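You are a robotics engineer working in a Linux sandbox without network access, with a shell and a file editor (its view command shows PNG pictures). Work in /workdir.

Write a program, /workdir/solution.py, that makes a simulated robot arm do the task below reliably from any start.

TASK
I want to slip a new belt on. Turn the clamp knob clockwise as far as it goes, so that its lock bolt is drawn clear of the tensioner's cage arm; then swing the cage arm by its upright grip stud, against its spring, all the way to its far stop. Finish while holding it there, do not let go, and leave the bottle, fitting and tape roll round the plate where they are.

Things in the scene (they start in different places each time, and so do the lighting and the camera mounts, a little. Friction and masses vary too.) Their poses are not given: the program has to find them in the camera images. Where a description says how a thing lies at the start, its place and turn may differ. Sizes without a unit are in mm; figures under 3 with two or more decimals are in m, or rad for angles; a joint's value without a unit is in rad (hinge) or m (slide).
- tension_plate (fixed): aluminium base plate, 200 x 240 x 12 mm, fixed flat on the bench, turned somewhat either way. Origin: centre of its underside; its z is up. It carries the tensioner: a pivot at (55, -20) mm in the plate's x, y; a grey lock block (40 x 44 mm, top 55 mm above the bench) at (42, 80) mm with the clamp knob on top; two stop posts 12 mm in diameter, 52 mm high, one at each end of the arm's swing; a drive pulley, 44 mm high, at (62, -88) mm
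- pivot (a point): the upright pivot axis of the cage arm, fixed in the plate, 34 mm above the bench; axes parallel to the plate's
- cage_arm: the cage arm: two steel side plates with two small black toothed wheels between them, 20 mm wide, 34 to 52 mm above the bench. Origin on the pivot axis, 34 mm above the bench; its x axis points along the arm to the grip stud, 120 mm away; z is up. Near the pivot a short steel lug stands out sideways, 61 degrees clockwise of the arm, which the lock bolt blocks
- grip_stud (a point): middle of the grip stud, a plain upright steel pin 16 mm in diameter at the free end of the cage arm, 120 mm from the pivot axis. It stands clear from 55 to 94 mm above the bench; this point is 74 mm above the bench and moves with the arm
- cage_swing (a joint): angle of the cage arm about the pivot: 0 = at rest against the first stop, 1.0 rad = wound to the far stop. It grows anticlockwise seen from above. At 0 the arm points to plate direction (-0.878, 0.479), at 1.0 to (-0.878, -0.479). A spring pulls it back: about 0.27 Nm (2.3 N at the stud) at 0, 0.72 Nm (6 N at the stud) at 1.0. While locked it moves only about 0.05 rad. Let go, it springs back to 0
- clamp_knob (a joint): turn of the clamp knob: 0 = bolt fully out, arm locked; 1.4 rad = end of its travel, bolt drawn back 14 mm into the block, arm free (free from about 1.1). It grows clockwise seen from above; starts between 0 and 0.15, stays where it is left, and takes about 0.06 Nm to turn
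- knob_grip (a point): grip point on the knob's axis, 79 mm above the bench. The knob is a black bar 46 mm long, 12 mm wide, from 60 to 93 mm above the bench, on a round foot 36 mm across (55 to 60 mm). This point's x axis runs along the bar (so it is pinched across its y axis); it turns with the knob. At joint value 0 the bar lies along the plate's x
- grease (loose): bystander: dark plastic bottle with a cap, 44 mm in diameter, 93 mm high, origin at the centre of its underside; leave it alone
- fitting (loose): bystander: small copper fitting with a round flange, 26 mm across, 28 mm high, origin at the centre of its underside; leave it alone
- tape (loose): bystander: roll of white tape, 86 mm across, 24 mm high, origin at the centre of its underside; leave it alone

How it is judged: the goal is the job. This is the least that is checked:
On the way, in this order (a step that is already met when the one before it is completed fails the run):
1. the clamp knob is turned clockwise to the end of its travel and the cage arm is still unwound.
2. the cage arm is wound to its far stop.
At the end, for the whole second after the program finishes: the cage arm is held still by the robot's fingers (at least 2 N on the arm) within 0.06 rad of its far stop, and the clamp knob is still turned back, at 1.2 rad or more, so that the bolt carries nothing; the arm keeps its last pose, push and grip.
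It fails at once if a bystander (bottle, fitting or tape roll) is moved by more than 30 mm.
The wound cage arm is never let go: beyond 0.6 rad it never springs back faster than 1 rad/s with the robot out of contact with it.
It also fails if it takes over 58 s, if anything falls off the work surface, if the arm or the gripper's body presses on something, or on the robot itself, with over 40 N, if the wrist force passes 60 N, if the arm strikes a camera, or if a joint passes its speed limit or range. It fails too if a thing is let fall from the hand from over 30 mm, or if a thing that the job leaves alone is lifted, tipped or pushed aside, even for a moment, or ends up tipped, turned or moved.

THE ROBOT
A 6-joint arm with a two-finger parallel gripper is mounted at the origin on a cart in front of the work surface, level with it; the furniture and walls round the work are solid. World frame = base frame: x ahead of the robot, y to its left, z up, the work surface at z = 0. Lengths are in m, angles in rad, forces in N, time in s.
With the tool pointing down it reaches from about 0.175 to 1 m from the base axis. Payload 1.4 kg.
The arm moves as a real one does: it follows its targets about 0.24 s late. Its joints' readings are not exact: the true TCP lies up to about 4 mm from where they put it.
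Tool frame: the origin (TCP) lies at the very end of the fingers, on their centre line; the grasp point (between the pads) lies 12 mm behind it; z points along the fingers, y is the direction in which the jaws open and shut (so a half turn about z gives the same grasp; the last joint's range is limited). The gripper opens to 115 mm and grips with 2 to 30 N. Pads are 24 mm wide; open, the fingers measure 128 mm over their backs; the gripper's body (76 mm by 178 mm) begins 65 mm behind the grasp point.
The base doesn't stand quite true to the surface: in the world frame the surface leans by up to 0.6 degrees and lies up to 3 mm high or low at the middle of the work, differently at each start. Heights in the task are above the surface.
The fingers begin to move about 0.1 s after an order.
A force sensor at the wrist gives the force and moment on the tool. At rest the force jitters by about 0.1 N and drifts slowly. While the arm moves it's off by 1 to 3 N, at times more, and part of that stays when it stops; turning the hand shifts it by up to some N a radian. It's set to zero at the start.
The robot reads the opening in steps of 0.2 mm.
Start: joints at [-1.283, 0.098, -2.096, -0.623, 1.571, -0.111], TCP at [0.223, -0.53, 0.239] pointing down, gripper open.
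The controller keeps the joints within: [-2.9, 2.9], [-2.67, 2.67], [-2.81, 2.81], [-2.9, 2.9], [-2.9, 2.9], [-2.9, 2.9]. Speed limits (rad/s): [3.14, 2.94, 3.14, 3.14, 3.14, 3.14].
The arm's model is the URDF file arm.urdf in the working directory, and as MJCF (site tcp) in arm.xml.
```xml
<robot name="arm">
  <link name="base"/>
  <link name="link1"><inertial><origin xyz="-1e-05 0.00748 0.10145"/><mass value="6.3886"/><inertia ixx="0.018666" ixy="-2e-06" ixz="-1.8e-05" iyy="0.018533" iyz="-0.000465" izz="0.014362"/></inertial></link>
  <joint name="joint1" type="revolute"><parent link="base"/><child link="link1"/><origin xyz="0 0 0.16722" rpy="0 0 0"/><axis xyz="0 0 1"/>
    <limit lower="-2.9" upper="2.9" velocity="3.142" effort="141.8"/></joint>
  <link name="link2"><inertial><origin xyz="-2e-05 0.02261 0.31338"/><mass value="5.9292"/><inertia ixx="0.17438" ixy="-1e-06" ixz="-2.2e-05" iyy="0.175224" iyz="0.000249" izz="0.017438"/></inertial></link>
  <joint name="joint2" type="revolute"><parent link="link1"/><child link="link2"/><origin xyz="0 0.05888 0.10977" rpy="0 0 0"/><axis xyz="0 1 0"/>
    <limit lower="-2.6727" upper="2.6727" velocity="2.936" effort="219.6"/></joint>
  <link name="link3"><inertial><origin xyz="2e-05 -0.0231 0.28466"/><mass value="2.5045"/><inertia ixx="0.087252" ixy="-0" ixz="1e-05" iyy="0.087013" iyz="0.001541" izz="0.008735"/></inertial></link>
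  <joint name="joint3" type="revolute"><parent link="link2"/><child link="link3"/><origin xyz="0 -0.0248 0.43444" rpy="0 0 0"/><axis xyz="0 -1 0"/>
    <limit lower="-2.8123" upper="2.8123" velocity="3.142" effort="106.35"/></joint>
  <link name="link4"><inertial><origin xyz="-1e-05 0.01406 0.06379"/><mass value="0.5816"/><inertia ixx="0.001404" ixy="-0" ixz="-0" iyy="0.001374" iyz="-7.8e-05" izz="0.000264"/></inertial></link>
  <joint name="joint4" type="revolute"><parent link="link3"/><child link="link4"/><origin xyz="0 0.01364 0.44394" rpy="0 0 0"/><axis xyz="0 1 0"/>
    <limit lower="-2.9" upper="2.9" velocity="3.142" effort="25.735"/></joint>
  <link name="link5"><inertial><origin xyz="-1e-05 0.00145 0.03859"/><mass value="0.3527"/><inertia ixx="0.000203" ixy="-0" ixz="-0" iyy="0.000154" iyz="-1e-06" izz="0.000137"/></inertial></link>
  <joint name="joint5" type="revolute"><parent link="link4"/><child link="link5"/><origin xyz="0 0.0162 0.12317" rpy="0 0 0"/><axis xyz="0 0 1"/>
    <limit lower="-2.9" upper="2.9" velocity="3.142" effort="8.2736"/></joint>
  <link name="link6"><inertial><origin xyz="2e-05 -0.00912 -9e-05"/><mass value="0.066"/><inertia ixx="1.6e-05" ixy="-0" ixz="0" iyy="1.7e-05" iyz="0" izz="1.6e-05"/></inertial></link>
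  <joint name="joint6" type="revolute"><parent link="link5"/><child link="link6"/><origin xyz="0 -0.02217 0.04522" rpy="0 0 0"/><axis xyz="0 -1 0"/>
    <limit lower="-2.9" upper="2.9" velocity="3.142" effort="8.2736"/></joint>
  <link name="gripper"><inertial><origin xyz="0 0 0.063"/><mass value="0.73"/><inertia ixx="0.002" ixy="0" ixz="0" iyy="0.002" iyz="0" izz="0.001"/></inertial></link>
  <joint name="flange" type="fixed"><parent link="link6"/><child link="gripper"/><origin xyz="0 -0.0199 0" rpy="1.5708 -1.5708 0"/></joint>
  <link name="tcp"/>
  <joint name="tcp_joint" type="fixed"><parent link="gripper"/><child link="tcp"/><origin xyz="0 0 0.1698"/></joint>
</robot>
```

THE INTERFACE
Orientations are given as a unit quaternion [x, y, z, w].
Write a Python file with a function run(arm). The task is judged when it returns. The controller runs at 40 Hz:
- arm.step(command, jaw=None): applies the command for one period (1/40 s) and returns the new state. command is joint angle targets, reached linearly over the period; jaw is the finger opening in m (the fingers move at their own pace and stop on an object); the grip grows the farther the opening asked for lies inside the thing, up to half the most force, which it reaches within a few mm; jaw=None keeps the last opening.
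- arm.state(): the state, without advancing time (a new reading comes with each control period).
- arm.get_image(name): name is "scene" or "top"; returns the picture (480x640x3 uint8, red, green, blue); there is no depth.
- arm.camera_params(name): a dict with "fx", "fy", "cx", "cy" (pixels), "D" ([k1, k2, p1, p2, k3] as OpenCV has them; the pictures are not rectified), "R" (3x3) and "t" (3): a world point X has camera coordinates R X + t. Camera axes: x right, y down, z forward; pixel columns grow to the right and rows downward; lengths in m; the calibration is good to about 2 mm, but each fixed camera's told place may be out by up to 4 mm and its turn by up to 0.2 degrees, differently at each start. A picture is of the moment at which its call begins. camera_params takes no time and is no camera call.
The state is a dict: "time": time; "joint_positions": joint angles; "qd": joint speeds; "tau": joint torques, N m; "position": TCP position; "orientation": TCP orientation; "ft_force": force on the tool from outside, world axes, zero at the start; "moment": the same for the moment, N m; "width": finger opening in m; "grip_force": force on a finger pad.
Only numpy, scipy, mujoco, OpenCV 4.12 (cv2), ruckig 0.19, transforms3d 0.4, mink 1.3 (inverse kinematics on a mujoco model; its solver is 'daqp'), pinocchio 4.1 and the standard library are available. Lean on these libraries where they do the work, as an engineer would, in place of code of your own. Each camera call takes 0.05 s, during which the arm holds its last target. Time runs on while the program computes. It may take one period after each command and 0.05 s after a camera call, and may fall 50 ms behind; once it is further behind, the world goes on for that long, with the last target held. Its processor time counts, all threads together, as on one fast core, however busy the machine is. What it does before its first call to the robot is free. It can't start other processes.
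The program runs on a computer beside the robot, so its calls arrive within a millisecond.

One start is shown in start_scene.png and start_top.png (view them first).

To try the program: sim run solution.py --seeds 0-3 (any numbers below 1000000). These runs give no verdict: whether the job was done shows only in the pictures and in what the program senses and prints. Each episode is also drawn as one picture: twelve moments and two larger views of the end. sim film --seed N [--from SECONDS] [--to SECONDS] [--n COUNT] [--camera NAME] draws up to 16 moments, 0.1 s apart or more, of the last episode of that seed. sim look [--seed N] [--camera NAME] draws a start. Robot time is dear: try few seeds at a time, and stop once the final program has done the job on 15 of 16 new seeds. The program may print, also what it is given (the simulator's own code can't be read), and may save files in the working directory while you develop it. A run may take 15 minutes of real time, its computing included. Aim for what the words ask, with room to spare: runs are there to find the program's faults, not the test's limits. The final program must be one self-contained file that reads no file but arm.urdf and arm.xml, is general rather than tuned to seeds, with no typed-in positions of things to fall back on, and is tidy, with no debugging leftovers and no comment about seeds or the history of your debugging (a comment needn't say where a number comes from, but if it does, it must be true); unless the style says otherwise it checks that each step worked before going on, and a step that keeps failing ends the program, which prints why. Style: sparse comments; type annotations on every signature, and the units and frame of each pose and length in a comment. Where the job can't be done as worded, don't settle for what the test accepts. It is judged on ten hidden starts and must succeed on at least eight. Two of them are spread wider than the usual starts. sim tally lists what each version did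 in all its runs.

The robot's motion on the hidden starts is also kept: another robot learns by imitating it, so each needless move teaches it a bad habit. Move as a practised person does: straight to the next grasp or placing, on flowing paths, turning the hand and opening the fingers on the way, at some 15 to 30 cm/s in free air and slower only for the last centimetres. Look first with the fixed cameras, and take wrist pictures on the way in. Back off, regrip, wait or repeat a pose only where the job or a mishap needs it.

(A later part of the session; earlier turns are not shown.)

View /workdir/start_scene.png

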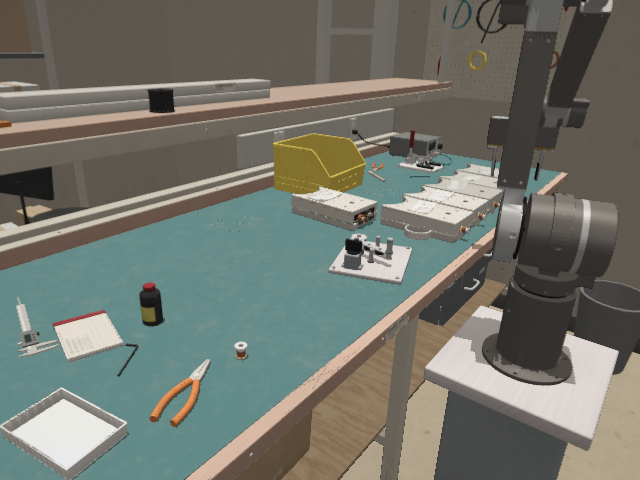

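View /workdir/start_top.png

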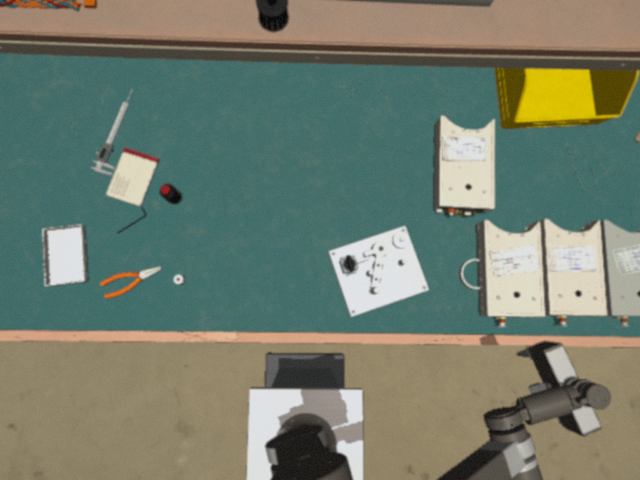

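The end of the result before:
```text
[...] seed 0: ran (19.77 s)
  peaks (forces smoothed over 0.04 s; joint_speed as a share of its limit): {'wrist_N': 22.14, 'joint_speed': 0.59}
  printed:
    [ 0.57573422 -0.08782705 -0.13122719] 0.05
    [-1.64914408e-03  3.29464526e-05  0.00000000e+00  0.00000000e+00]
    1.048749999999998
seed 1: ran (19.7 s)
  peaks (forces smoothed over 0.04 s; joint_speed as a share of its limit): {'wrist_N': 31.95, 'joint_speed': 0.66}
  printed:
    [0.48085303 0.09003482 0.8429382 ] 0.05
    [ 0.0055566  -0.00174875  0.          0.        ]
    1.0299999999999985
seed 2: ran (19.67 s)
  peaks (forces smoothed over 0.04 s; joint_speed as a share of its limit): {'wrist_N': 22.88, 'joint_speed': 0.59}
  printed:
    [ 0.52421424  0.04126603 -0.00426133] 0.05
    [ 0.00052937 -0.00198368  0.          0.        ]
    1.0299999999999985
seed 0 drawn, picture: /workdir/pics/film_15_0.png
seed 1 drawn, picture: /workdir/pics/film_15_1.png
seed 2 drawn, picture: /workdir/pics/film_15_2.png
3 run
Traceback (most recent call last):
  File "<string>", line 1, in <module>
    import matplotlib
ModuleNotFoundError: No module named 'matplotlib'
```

View /workdir/pics/film_15_1.png

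```bash
cd /workdir; cat > pl.py <<'E'
import pickle,sys,numpy as np
plate,L=pickle.load(open(sys.argv[1],'rb')); n=int(sys.argv[2])
print('t tag | cmd xyz yaw | meas-cmd | F(tool x,y,z) | Mz | w g')
for r in L[::n]:
    y=r[9]; R=np.array([[np.cos(y),np.sin(y)],[-np.sin(y),np.cos(y)]]); f=R@r[10:12]; e=R@(r[6:8]-r[2:4])*1e3
    print(f"{r[0]:5.2f} {int(r[1]):2d}|{r[2]*1e3:6.1f} {r[3]*1e3:6.1f} {r[4]*1e3:5.1f} {r[5]:6.3f}|{e[0]:5.1f} {e[1]:5.1f} {(r[8]-r[4])*1e3:5.1f} {r[9]-r[5]:6.3f}|{f[0]:5.1f} {f[1]:5.1f} {r[12]:5.1f}|{r[15]:6.3f}|{r[16]*1e3:5.1f} {r[17]:4.1f}")
E
python pl.py data/l4808.pkl 4
```

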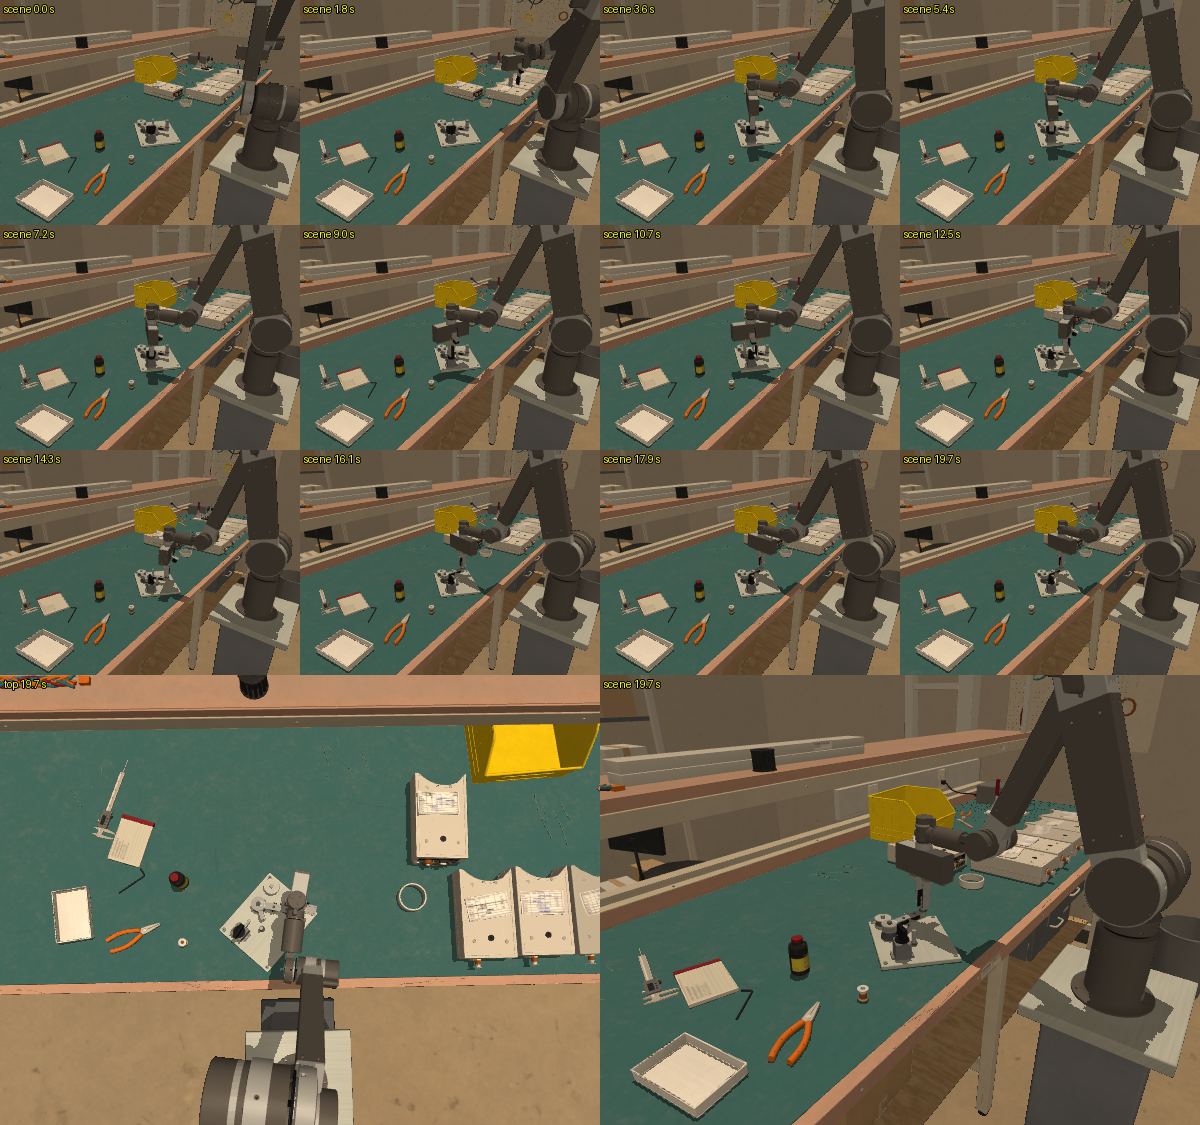

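```text
t tag | cmd xyz yaw | meas-cmd | F(tool x,y,z) | Mz | w g
 0.07  0| 223.1 -529.1 237.3 -1.172|  0.0  -0.0  -0.0 -0.000|  0.0   0.1  -0.0| 0.002|115.1  0.0
 0.17  0| 223.3 -528.4 237.3 -1.170|  0.6  -0.5   0.0 -0.002| -0.1   0.1   0.0|-0.004|114.0  0.0
 0.28  0| 224.4 -525.1 237.1 -1.161|  3.2  -2.8   0.0 -0.011|  0.1   0.2  -0.1| 0.006|101.6  0.0
 0.38  0| 226.8 -517.6 236.7 -1.141|  7.9  -7.2  -0.2 -0.027|  0.0  -0.4  -0.4|-0.003| 86.2  0.0
 0.47  0| 230.5 -505.8 236.1 -1.109| 14.1 -12.8   0.2 -0.049| -0.2   0.2   0.3| 0.003| 70.3  0.0
 0.57  0| 235.7 -489.8 235.3 -1.065| 20.6 -19.2   0.9 -0.072| -0.1   0.6   0.8|-0.008| 55.8  0.0
 0.68  0| 242.2 -469.4 234.3 -1.010| 27.0 -26.3   1.6 -0.097| -0.1  -0.5  -0.6| 0.001| 52.5  0.0
 0.78  0| 250.0 -445.2 233.0 -0.944| 32.4 -34.1   2.3 -0.122| -0.2   0.2  -1.3| 0.002| 52.0  0.0
 0.88  0| 258.4 -418.9 231.6 -0.872| 35.5 -41.2   2.9 -0.141|  0.0  -0.3  -0.0| 0.001| 52.0  0.0
 0.97  0| 267.0 -392.3 230.2 -0.800| 35.6 -46.5   3.4 -0.153|  0.8   0.6  -0.2| 0.003| 52.0  0.0
 1.07  0| 275.5 -365.7 228.7 -0.727| 33.6 -50.3   3.7 -0.159| -1.0  -0.3   0.5|-0.000| 52.0  0.0
 1.18  0| 284.1 -339.1 227.2 -0.655| 30.7 -53.3   4.1 -0.162| -0.7  -1.0  -1.4| 0.008| 52.0  0.0
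 1.27  0| 292.6 -312.4 225.6 -0.582| 27.3 -55.7   4.5 -0.163| -0.4   1.1   0.8| 0.002| 52.0  0.0
 1.38  0| 301.2 -285.8 223.9 -0.510| 23.3 -57.7   4.6 -0.164|  0.1   1.3   0.6|-0.004| 52.0  0.0
 1.48  0| 309.7 -259.2 222.2 -0.438| 19.2 -59.3   4.8 -0.164|  0.0   1.4   0.3| 0.008| 52.0  0.0
 1.57  0| 318.3 -232.6 220.4 -0.365| 14.9 -60.6   4.9 -0.164| -0.8   1.1  -1.1| 0.007| 52.0  0.0
 1.68  0| 326.8 -206.0 218.5 -0.293| 10.5 -61.5   5.0 -0.164| -1.4   0.4   0.3| 0.007| 52.0  0.0
 1.77  0| 335.4 -179.4 216.5 -0.220|  6.1 -62.2   5.2 -0.164| -1.0   0.4  -0.1| 0.005| 52.0  0.0
 1.88  0| 343.9 -152.8 214.4 -0.148|  1.6 -62.6   5.4 -0.164| -0.1   1.3   1.6| 0.004| 52.0  0.0
 1.98  0| 352.4 -126.3 212.2 -0.076| -2.9 -62.6   5.6 -0.164| -0.1   0.9   0.4| 0.003| 52.0  0.0
 2.08  0| 361.0  -99.7 209.8 -0.004| -7.7 -62.2   5.7 -0.164|  0.9   1.0  -0.1| 0.004| 52.0  0.0
 2.17  0| 369.5  -73.2 207.2  0.069|-12.2 -61.6   6.0 -0.164|  1.6   2.1  -0.4| 0.012| 52.0  0.0
 2.27  0| 378.0  -46.6 204.3  0.141|-16.6 -60.8   7.1 -0.163|  1.5   0.9   1.0| 0.011| 52.0  0.0
 2.38  0| 386.5  -20.2 201.2  0.213|-21.0 -59.5   7.9 -0.163|  0.4   1.0   1.1| 0.006| 52.0  0.0
 2.48  0| 395.0    6.3 197.6  0.285|-25.9 -57.6   8.0 -0.162|  0.3   0.5  -0.5| 0.018| 52.0  0.0
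 2.58  0| 403.5   32.7 193.6  0.357|-30.2 -55.6   8.9 -0.162|  0.7   1.7  -0.5| 0.010| 52.0  0.0
 2.67  0| 411.9   58.9 188.8  0.428|-34.0 -53.4  10.5 -0.162|  0.8   0.3   1.3| 0.014| 52.0  0.0
 2.77  0| 420.3   85.0 182.9  0.499|-37.7 -50.7  12.4 -0.161| -0.1   0.7   1.3| 0.006| 52.0  0.0
 2.88  0| 428.5  110.7 175.4  0.569|-40.9 -47.5  15.4 -0.159|  0.5   1.4  -0.2| 0.005| 52.0  0.0
 2.98  0| 436.5  135.4 165.0  0.636|-43.2 -43.7  20.2 -0.156| -0.6   1.1  -0.2| 0.014| 52.0  0.0
 3.08  0| 443.3  156.7 149.4  0.694|-42.6 -37.8  28.6 -0.144|  0.0   0.2  -0.5| 0.006| 52.0  0.0
 3.17  0| 447.3  169.2 128.6  0.728|-35.0 -27.8  39.3 -0.113|  0.6   0.1   0.3| 0.009| 52.0  0.0
 3.27  0| 448.7  173.4 108.7  0.740|-22.3 -16.8  44.7 -0.072|  1.9   0.7  -0.3| 0.008| 52.0  0.0
 3.38  0| 449.0  174.4  92.7  0.742|-12.1  -8.6  42.1 -0.039|  0.6   0.6  -0.4| 0.008| 52.0  0.0
 3.48  0| 449.1  174.6  81.2  0.743| -6.3  -3.6  34.6 -0.018|  1.3   0.7  -0.1| 0.013| 52.0  0.0
 3.58  0| 449.1  174.6  74.2  0.743| -3.5  -1.0  25.5 -0.008|  0.6   0.8  -0.8| 0.015| 52.0  0.0
 3.67  0| 449.1  174.6  71.4  0.743| -1.9   0.1  16.2 -0.003|  0.5   0.9  -0.9| 0.010| 52.0  0.0
 3.77  0| 449.1  174.6  71.0  0.743| -1.2   0.5   8.7 -0.001|  1.1   0.8  -0.4| 0.020| 52.0  0.0
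 3.88  1| 449.1  174.6  71.0  0.743| -0.8   0.5   4.4 -0.000|  0.6   0.9  -0.4| 0.016| 52.0  0.0
 3.98  1| 449.1  174.6  71.0  0.743| -0.5   0.3   2.6 -0.000|  0.5   0.8  -0.2| 0.006| 52.0  0.0
 4.08  1| 449.1  174.6  71.0  0.743|  0.0  -0.0   1.9  0.000|  0.7   0.8  -0.1| 0.012| 52.0  0.0
 4.17  1| 449.1  174.6  71.0  0.743|  0.2  -0.1   1.4  0.000|  0.7   0.6   0.0| 0.009| 52.0  0.0
 4.28  1| 449.1  174.6  71.0  0.743|  0.2  -0.1   0.9  0.000|  0.7   0.6  -0.1| 0.015| 52.0  0.0
 4.38  1| 449.1  174.6  71.0  0.743|  0.1  -0.0   0.5  0.000|  0.7   0.7   0.1| 0.010| 52.0  0.0
 4.47  1| 449.1  174.6  71.0  0.743|  0.1  -0.0   0.3  0.000|  0.5   0.7  -0.1| 0.011| 52.0  0.0
 4.58  2| 449.1  174.6  71.0  0.743|  0.0  -0.0   0.2  0.000|  0.6   0.6  -0.1| 0.012| 52.0  0.0
 4.67  2| 449.1  174.6  71.0  0.743|  0.0  -0.0   0.1  0.000|  0.4   0.7  -0.2| 0.019| 50.9  0.0
 4.78  2| 449.1  174.6  71.0  0.743|  0.0  -0.0   0.1  0.000|  0.5   0.8  -0.0| 0.006| 38.6  0.0
 4.88  2| 449.1  174.6  71.0  0.743|  0.0  -0.0   0.0  0.000|  0.5   0.8  -0.0| 0.011| 23.1  0.0
 4.97  2| 449.1  174.6  71.0  0.743| -0.7  -4.3   0.4 -0.002|  2.7 -23.8 -17.9| 0.048| 11.9 15.0
 5.08  2| 449.1  174.6  71.0  0.743| -0.6  -4.4   0.3 -0.003| -3.6 -17.5  -3.5| 0.056| 11.9 15.0
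 5.17  2| 449.1  174.6  71.0  0.743| -0.6  -4.4   0.3 -0.003| -3.7 -17.6  -3.5| 0.058| 11.9 15.0
 5.28  2| 449.1  174.6  71.0  0.743| -0.6  -4.4   0.3 -0.003| -3.5 -17.6  -3.4| 0.071| 11.9 15.0
 5.38  2| 449.1  174.6  71.0  0.743| -0.6  -4.4   0.3 -0.003| -3.7 -17.6  -3.6| 0.064| 11.9 15.0
 5.47  2| 449.1  174.6  71.0  0.743| -0.6  -4.4   0.3 -0.003| -3.7 -17.5  -3.6| 0.058| 11.9 15.0
 5.58  2| 449.1  174.6  71.0  0.743| -0.6  -4.4   0.3 -0.003| -3.7 -17.6  -3.5| 0.051| 11.9 15.0
 5.67  2| 449.1  174.6  71.0  0.743| -0.6  -4.4   0.3 -0.003| -3.6 -17.6  -3.5| 0.062| 11.9 15.0
 5.78  2| 449.1  174.6  71.0  0.743| -0.6  -4.4   0.3 -0.003| -3.7 -17.4  -3.5| 0.051| 11.9 15.0
 5.88  3| 450.0  172.9  71.0  0.743| -0.1  -2.4   0.3 -0.003| -3.7 -17.4  -3.5| 0.064| 11.9 15.0
 5.97  3| 451.2  170.7  71.0  0.743|  0.5  -0.1   0.3 -0.002| -4.3 -13.4  -1.2| 0.038| 11.9 15.0
 6.08  3| 451.8  169.0  71.0  0.743|  1.2   1.4   0.3 -0.002| -4.6  -6.6   3.2|-0.039| 11.9 15.0
 6.17  3| 451.7  168.2  71.0  0.743|  1.8   1.9   0.3 -0.000| -4.6   0.7   6.3|-0.054| 11.9 15.0
 6.28  3| 451.1  168.0  71.0  0.743|  2.4   1.5   0.2  0.001| -3.3   5.2   9.9|-0.035| 11.9 15.0
 6.38  3| 450.4  168.2  71.0  0.743|  2.7   0.9   0.3  0.002| -0.2   6.3   7.5|-0.049| 11.9 15.0
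 6.47  3| 450.2  168.7  71.0  0.743|  2.5   0.3   0.3  0.002|  5.6   4.0   0.6|-0.040| 11.9 15.0
 6.58  3| 450.6  169.6  71.0  0.743|  1.5   0.0   0.3  0.002|  9.1   2.6  -3.7|-0.038| 11.9 15.0
 6.67  3| 451.3  170.5  71.0  0.743|  0.4  -0.2   0.3  0.002|  9.1   2.4  -3.9|-0.026| 11.9 15.0
 6.78  3| 452.0  171.4  71.0  0.743| -0.7  -0.4   0.3  0.001|  7.5   1.1  -4.6| 0.048| 11.9 15.0
 6.88  3| 452.5  171.9  71.0  0.743| -1.3  -0.4   0.3  0.001|  2.4   1.4  -0.2| 0.078| 11.9 15.0
 6.97  3| 452.3  171.9  71.0  0.743| -1.1  -0.5   0.3  0.000| -4.8   3.0   8.5| 0.075| 11.9 15.0
 7.08  3| 451.5  171.5  71.0  0.743| -0.2  -0.8   0.2  0.000| -7.1   2.7  10.9| 0.073| 11.9 15.0
 7.17  3| 450.6  171.0  71.0  0.743|  0.8  -1.0   0.2 -0.000| -7.0   2.4  10.6| 0.071| 11.9 15.0
 7.28  3| 449.7  170.5  71.0  0.743|  1.8  -1.2   0.2 -0.000| -5.6   1.5  10.7| 0.058| 11.9 15.0
 7.38  4| 449.3  170.1  71.0  0.742|  2.2  -1.2   0.3  0.001|  0.2  -1.5   3.7| 0.058| 11.9 15.0
 7.47  4| 449.9  170.0  71.0  0.734|  1.8  -0.7   0.3  0.009|  8.0  -5.7  -6.3| 0.072| 11.9 15.0
 7.58  4| 451.3  170.1  71.0  0.709|  0.7   0.2   0.4  0.031|  9.3  -5.7  -8.0| 0.067| 11.9 15.0
 7.67  4| 452.7  170.3  71.0  0.664| -0.5   1.0   0.4  0.064|  8.6  -4.6  -7.1| 0.067| 11.9 15.0
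 7.78  4| 453.7  170.5  71.0  0.599| -1.3   1.5   0.3  0.103|  2.5  -0.3   0.2| 0.081| 11.9 15.0
 7.88  4| 453.4  170.5  71.0  0.517| -1.0   1.3   0.2  0.143| -6.6   4.8  11.4| 0.079| 11.9 15.0
 7.97  4| 452.1  170.3  71.0  0.428|  0.2   0.7   0.2  0.173| -9.3   5.9  15.5| 0.074| 11.9 15.0
 8.07  4| 450.5  170.2  71.0  0.338|  1.6   0.2   0.2  0.190|-11.0   7.2  16.3| 0.092| 11.9 15.0
 8.18  4| 448.9  170.2  71.0  0.248|  2.9  -0.2   0.2  0.199| -5.8   5.1  12.6| 0.085| 11.9 15.0
 8.28  4| 448.6  170.6  71.0  0.158|  2.9  -0.3   0.3  0.202|  7.2   4.0  -3.7| 0.077| 11.9 15.0
 8.38  4| 449.7  171.4  71.0  0.068|  1.5  -0.4   0.4  0.204| 13.2   4.3  -9.7| 0.086| 11.9 15.0
 8.47  4| 451.5  172.3  71.0 -0.022| -0.4  -0.6   0.4  0.205| 14.5   4.4 -12.9| 0.086| 11.9 15.0
 8.57  4| 453.2  173.1  71.0 -0.112| -2.1  -1.0   0.3  0.205|  9.0   3.7  -8.8| 0.093| 11.9 15.0
 8.68  4| 453.5  173.3  71.0 -0.202| -2.1  -1.2   0.2  0.205| -7.0  -0.8   9.6| 0.067| 11.9 15.0
 8.78  4| 452.2  172.9  71.0 -0.292| -0.6  -0.7   0.2  0.205|-11.9  -4.0  16.3| 0.062| 11.9 15.0
 8.88  4| 450.5  172.4  71.0 -0.382|  1.0   0.3   0.2  0.205|-10.9  -4.7  15.6| 0.061| 11.9 15.0
 8.97  4| 449.1  172.0  71.0 -0.465|  2.2   1.3   0.2  0.198| -7.5  -2.7  12.0| 0.064| 11.9 15.0
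 9.07  4| 448.6  171.9  71.0 -0.532|  2.4   1.8   0.3  0.179|  3.2   4.4  -2.4| 0.083| 11.9 15.0
 9.18  4| 449.8  172.4  71.0 -0.579|  1.3   1.1   0.4  0.147|  9.5  11.2 -12.4| 0.095| 11.9 15.0
 9.28  4| 451.8  173.2  71.0 -0.606| -0.2  -0.4   0.4  0.108|  9.5  13.6 -14.8| 0.094| 11.9 15.0
 9.38  4| 453.8  174.0  71.0 -0.616| -1.4  -2.0   0.4  0.068|  6.3   8.8 -11.6| 0.083| 11.9 15.0
 9.47  4| 454.2  174.2  71.0 -0.617| -1.4  -2.2   0.2  0.038| -4.3  -4.2   9.0| 0.405| 12.3 15.2
 9.57  5| 453.0  173.8  71.0 -0.617| -0.4  -1.0   0.1  0.019| -9.0 -11.4  19.1| 0.333| 12.4 15.2
 9.68  5| 451.0  173.0  71.0 -0.617|  0.8   0.7   0.1  0.010| -8.2 -11.8  18.6| 0.352| 12.6 15.2
 9.78  5| 449.2  172.2  71.0 -0.617|  1.8   2.4   0.1  0.006| -6.0  -9.3  17.4| 0.388| 12.8 15.3
 9.88  5| 448.5  171.7  71.0 -0.617|  1.9   3.0   0.3  0.004|  3.8   2.0  -0.3| 0.433| 12.8 15.5
 9.97  5| 449.7  171.7  71.0 -0.617|  0.8   2.2   0.4  0.003|  9.8  10.7 -12.1| 0.369| 12.8 15.2
10.07  5| 451.8  172.1  71.0 -0.617| -0.7   0.6   0.4  0.002|  9.7  12.3 -13.2| 0.331| 12.8 15.1
10.18  5| 453.8  172.6  71.0 -0.617| -2.0  -1.0   0.4  0.002|  7.4  10.7 -12.8| 0.351| 12.8 15.1
10.28  6| 454.6  172.9  71.0 -0.617| -2.3  -1.5   0.2  0.002| -1.8  -0.3   3.7| 0.354| 12.8 15.2
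10.38  6| 454.6  172.9  71.0 -0.617| -2.0  -1.3   0.0  0.001| -0.1   0.1   0.2| 0.002| 16.3  0.0
10.47  6| 454.6  172.9  71.0 -0.617| -1.1  -0.6  -0.0  0.001|  0.2   0.6   0.1| 0.013| 30.0  0.0
10.57  6| 454.6  172.9  71.0 -0.617| -0.5  -0.2  -0.0  0.000| -0.1   0.6  -0.0|-0.000| 45.6  0.0
10.68  6| 454.6  172.9  71.0 -0.617| -0.3  -0.2  -0.1 -0.000| -0.0   0.5   0.0| 0.013| 51.2  0.0
10.78  6| 454.6  172.9  71.0 -0.617| -0.2  -0.1  -0.1 -0.000| -0.0   0.5  -0.0| 0.010| 52.0  0.0
10.88  7| 454.6  172.9  71.0 -0.617| -0.1  -0.1  -0.0 -0.000|  0.0   0.6   0.1| 0.011| 52.0  0.0
10.97  7| 454.6  172.9  71.7 -0.617| -0.0  -0.0  -0.7 -0.000|  0.1   0.6   0.2| 0.007| 52.0  0.0
11.07  7| 454.6  172.9  75.3 -0.617| -0.1  -0.2  -4.4 -0.000| -0.0   0.5   0.2| 0.019| 52.0  0.0
11.18  7| 454.6  172.8  83.1 -0.617| -0.5  -0.6 -11.8 -0.000|  0.0   0.3  -0.1| 0.014| 52.0  0.0
11.28  7| 454.5  172.6  95.5 -0.615| -0.7  -0.5 -20.5 -0.002| -0.1   0.7  -0.4| 0.002| 52.0  0.0
11.38  7| 454.0  170.9 112.1 -0.597| -1.1   1.3 -29.1 -0.018|  0.1   0.8  -0.0| 0.001| 52.0  0.0
11.47  7| 450.8  160.3 127.1 -0.493| -3.9  11.5 -32.1 -0.113|  0.5   0.6  -1.1|-0.001| 52.0  0.0
11.57  7| 445.2  141.9 132.3 -0.311| -6.2  27.2 -22.4 -0.247| -0.5   0.6   0.1| 0.006| 52.0  0.0
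11.68  7| 439.3  122.8 133.4 -0.122| -3.5  38.0 -10.3 -0.334| -0.2  -0.0  -0.1| 0.004| 52.0  0.0
11.78  7| 433.5  103.8 131.8  0.066|  1.8  42.7  -1.3 -0.382|  0.1   0.7   0.4| 0.004| 52.0  0.0
11.88  7| 428.0   85.7 125.6  0.244|  8.6  42.5   7.6 -0.396| -1.0   0.8   1.4| 0.017| 52.0  0.0
11.97  7| 425.4   77.1 109.0  0.329| 12.6  31.3  23.0 -0.311|  0.7  -1.7   1.1| 0.005| 52.0  0.0
12.07  7| 425.0   75.8  92.2  0.342| 11.3  16.4  33.8 -0.186|  1.3   0.7  -0.7| 0.016| 52.0  0.0
12.18  7| 424.9   75.6  79.6  0.343|  7.8   7.2  34.3 -0.099| -0.2   0.8   0.7| 0.018| 52.0  0.0
12.28  7| 424.9   75.6  71.5  0.344|  4.7   2.9  27.8 -0.050|  0.5   1.0  -0.3| 0.014| 52.0  0.0
12.38  7| 424.9   75.6  67.8  0.344|  2.6   1.1  18.7 -0.024|  0.0   0.1  -0.4| 0.019| 52.0  0.0
12.47  7| 424.9   75.6  67.0  0.344|  1.5   0.3  10.6 -0.012|  0.1   0.7  -0.2| 0.018| 52.0  0.0
12.57  8| 424.9   75.6  67.0  0.344|  1.1   0.0   5.5 -0.005|  0.6   0.8   0.4| 0.014| 52.0  0.0
12.68  8| 424.9   75.6  67.0  0.344|  0.8  -0.0   3.2 -0.002|  0.5   0.9   0.7| 0.017| 52.0  0.0
12.78  8| 424.9   75.6  67.0  0.344|  0.8  -0.1   2.2 -0.001|  0.2   0.7   0.4| 0.014| 52.0  0.0
12.88  8| 424.9   75.6  67.0  0.344|  0.7  -0.1   1.6 -0.000|  0.5   0.7   0.1| 0.013| 52.0  0.0
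12.97  8| 424.9   75.6  67.0  0.344|  0.5  -0.1   1.0 -0.000|  0.6   0.5   0.3| 0.020| 52.0  0.0
13.07  9| 424.9   75.6  67.0  0.344|  0.3  -0.1   0.6  0.000|  0.5   0.8   0.3| 0.009| 52.0  0.0
13.18  9| 424.9   75.6  67.0  0.344|  0.2  -0.0   0.3  0.000|  0.4   0.6   0.2| 0.012| 48.5  0.0
13.28  9| 424.9   75.6  67.0  0.344|  0.1  -0.0   0.2  0.000|  0.4   0.6   0.2| 0.012| 34.8  0.0
13.38  9| 424.9   75.6  67.0  0.344|  0.1  -0.0   0.1  0.000|  0.5   0.7   0.3| 0.012| 19.2  0.0
13.47  9| 424.9   75.6  67.0  0.344|  0.0  -0.5   0.1 -0.000|  1.0  -2.3  -0.6| 0.060| 15.7 15.0
13.57  9| 424.9   75.6  67.0  0.344|  0.0  -0.5   0.1 -0.000|  0.6  -2.6   0.0| 0.056| 15.7 15.0
13.68  9| 424.9   75.6  67.0  0.344|  0.0  -0.5   0.1 -0.000|  0.3  -3.0   0.2| 0.056| 15.7 15.0
13.78  9| 424.9   75.6  67.0  0.344|  0.0  -0.4   0.1 -0.000|  0.1  -3.2   0.2| 0.056| 15.7 15.0
13.88  9| 424.9   75.6  67.0  0.344|  0.0  -0.4   0.1 -0.000| -0.1  -3.6   0.4| 0.044| 15.7 15.0
13.97  9| 424.9   75.6  67.0  0.344|  0.0  -0.4   0.1 -0.000| -0.3  -3.9   0.5| 0.060| 15.7 15.0
14.07 10| 424.9   75.6  67.0  0.344|  0.0  -0.4   0.1 -0.001| -0.5  -3.9   0.6| 0.053| 15.7 15.0
14.18 10| 425.1   75.2  67.0  0.348|  0.0   0.1   0.1 -0.005| -0.8  -4.2   0.7| 0.040| 15.7 15.0
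14.28 10| 425.7   73.4  67.0  0.363|  0.0   2.0   0.1 -0.018| -1.0  -4.1   0.9| 0.005| 15.7 15.0
14.38 10| 427.1   70.1  67.0  0.393| -0.1   5.3   0.0 -0.040| -1.4  -1.2   3.2|-0.082| 15.7 15.0
14.47 10| 429.3   65.2  67.0  0.438| -0.3   9.5   0.0 -0.068|  0.5   2.2   3.4|-0.208| 15.7 15.0
14.57 10| 432.5   58.8  67.0  0.497| -0.6  13.2  -0.0 -0.098| -1.2   2.3   4.4|-0.207| 15.7 15.0
14.68 10| 436.6   51.8  67.0  0.565| -0.9  16.4  -0.1 -0.124| -2.1   1.9   6.2|-0.190| 15.7 15.0
14.78 10| 441.3   44.8  67.0  0.635| -1.2  18.4  -0.1 -0.141| -3.7   2.0   7.5|-0.163| 15.7 15.0
14.88 10| 446.6   38.3  67.0  0.705| -1.4  19.3  -0.2 -0.150| -5.8   2.3  10.1|-0.137| 15.7 15.0
14.97 10| 452.2   32.1  67.0  0.775| -1.5  19.8  -0.2 -0.155| -6.8   2.9  10.6|-0.132| 15.7 15.0
15.07 10| 458.3   26.3  67.0  0.845| -1.6  20.0  -0.3 -0.157| -7.2   3.0  11.3|-0.109| 15.7 15.0
15.18 10| 464.8   20.9  67.0  0.915| -1.6  20.0  -0.3 -0.158| -7.8   3.8  10.3|-0.083| 15.7 15.0
15.28 10| 471.6   16.0  67.0  0.985| -1.7  20.1  -0.3 -0.159| -7.5   5.0  10.4|-0.068| 15.7 15.0
15.38 10| 478.8   11.6  67.0  1.055| -1.7  20.1  -0.4 -0.159| -7.8   3.3  10.0|-0.061| 15.7 15.0
15.47 10| 486.1    7.8  67.0  1.124| -1.7  20.0  -0.4 -0.159| -7.9   4.6  10.5|-0.051| 15.7 15.0
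15.57 10| 492.9    4.8  67.0  1.186| -1.6  19.1  -0.4 -0.151| -7.6   5.9   9.3|-0.036| 15.7 15.0
15.68 10| 498.4    2.8  67.0  1.235| -1.2  16.9  -0.5 -0.133| -6.6   6.3   8.8|-0.018| 15.7 15.0
15.78 10| 502.2    1.5  67.0  1.268| -0.9  13.8  -0.5 -0.108| -5.6   5.9   7.4| 0.004| 15.7 15.0
15.88 10| 504.3    0.8  67.0  1.287| -0.5  10.1  -0.5 -0.078| -5.3   6.3   8.4| 0.018| 15.7 15.0
15.97 10| 505.0    0.6  67.0  1.293| -0.3   6.5  -0.6 -0.048| -4.7   6.2   8.4| 0.018| 15.7 15.0
16.07 11| 505.2    0.6  67.0  1.295| -0.2   4.1  -0.6 -0.026| -4.3   6.4   7.6| 0.009| 15.7 15.0
16.18 11| 505.8    0.4  67.0  1.300| -0.2   3.2  -0.6 -0.018| -3.2   6.6   7.9| 0.002| 15.7 15.0
16.27 11| 506.4    0.3  67.0  1.305| -0.2   2.9  -0.6 -0.014| -2.8   6.1   7.4|-0.017| 15.7 15.0
16.38 11| 507.0    0.1  67.0  1.310| -0.1   2.8  -0.6 -0.012| -3.2   6.0   7.5|-0.035| 15.7 15.0
16.48 11| 507.5   -0.0  67.0  1.315| -0.1   2.7  -0.6 -0.012| -3.1   6.2   7.0|-0.041| 15.7 15.0
16.57 11| 508.1   -0.2  67.0  1.320| -0.1   2.7  -0.6 -0.011| -2.8   6.1   7.2|-0.035| 15.7 15.0
16.68 11| 508.7   -0.3  67.0  1.325| -0.1   2.7  -0.6 -0.011| -3.0   6.3   7.4|-0.032| 15.7 15.0
16.77 11| 509.3   -0.5  67.0  1.330| -0.1   2.7  -0.6 -0.011| -3.1   6.1   7.2|-0.041| 15.7 15.0
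16.88 11| 509.9   -0.6  67.0  1.335| -0.1   2.7  -0.6 -0.011| -2.9   6.2   7.1|-0.027| 15.7 15.0
16.98 11| 510.5   -0.8  67.0  1.340| -0.1   2.7  -0.6 -0.011| -3.1   6.4   7.3|-0.033| 15.7 15.0
17.07 11| 511.0   -0.9  67.0  1.345| -0.1   2.7  -0.6 -0.011| -3.1   6.2   7.0|-0.020| 15.7 15.0
17.18 11| 511.6   -1.0  67.0  1.350| -0.1   2.7  -0.6 -0.011| -2.6   6.1   7.1|-0.033| 15.7 15.0
17.27 11| 512.2   -1.2  67.0  1.355| -0.1   2.7  -0.6 -0.011| -3.0   6.3   7.2|-0.022| 15.7 15.0
17.38 11| 512.8   -1.3  67.0  1.360| -0.1   2.7  -0.6 -0.011| -3.1   6.2   6.7|-0.033| 15.7 15.0
17.48 11| 513.4   -1.4  67.0  1.365| -0.1   2.8  -0.6 -0.011| -3.0   7.4   8.2|-0.041| 15.7 15.0
17.57 11| 514.0   -1.5  67.0  1.370| -0.1   3.1  -0.8 -0.011| -3.3  11.4  12.2|-0.079| 15.7 15.0
17.68 12| 514.4   -1.6  67.0  1.374| -0.1   3.4  -0.9 -0.010| -3.5  14.3  15.1|-0.072| 15.7 15.0
17.77 12| 514.4   -1.6  67.0  1.374| -0.1   3.2  -1.0 -0.005| -3.5  17.3  18.2|-0.050| 15.7 15.0
17.88 12| 514.4   -1.6  67.0  1.374| -0.1   3.2  -1.1 -0.002| -3.6  18.6  20.0|-0.052| 15.7 15.0
17.98 12| 514.4   -1.6  67.0  1.374| -0.0   3.1  -1.1 -0.001| -3.6  19.4  20.6|-0.058| 15.7 15.0
18.07 12| 514.4   -1.6  67.0  1.374| -0.0   3.1  -1.1 -0.000| -3.4  19.7  20.9|-0.044| 15.7 15.0
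18.18 12| 514.4   -1.6  67.0  1.374| -0.0   3.1  -1.1  0.000| -3.7  19.8  21.0|-0.056| 15.7 15.0
18.27 12| 514.4   -1.6  67.0  1.374| -0.0   3.1  -1.1  0.000| -3.6  19.8  21.0|-0.055| 15.7 15.0
18.38 12| 514.4   -1.6  67.0  1.374| -0.0   3.1  -1.1  0.001| -3.6  19.9  21.2|-0.049| 15.7 15.0
```

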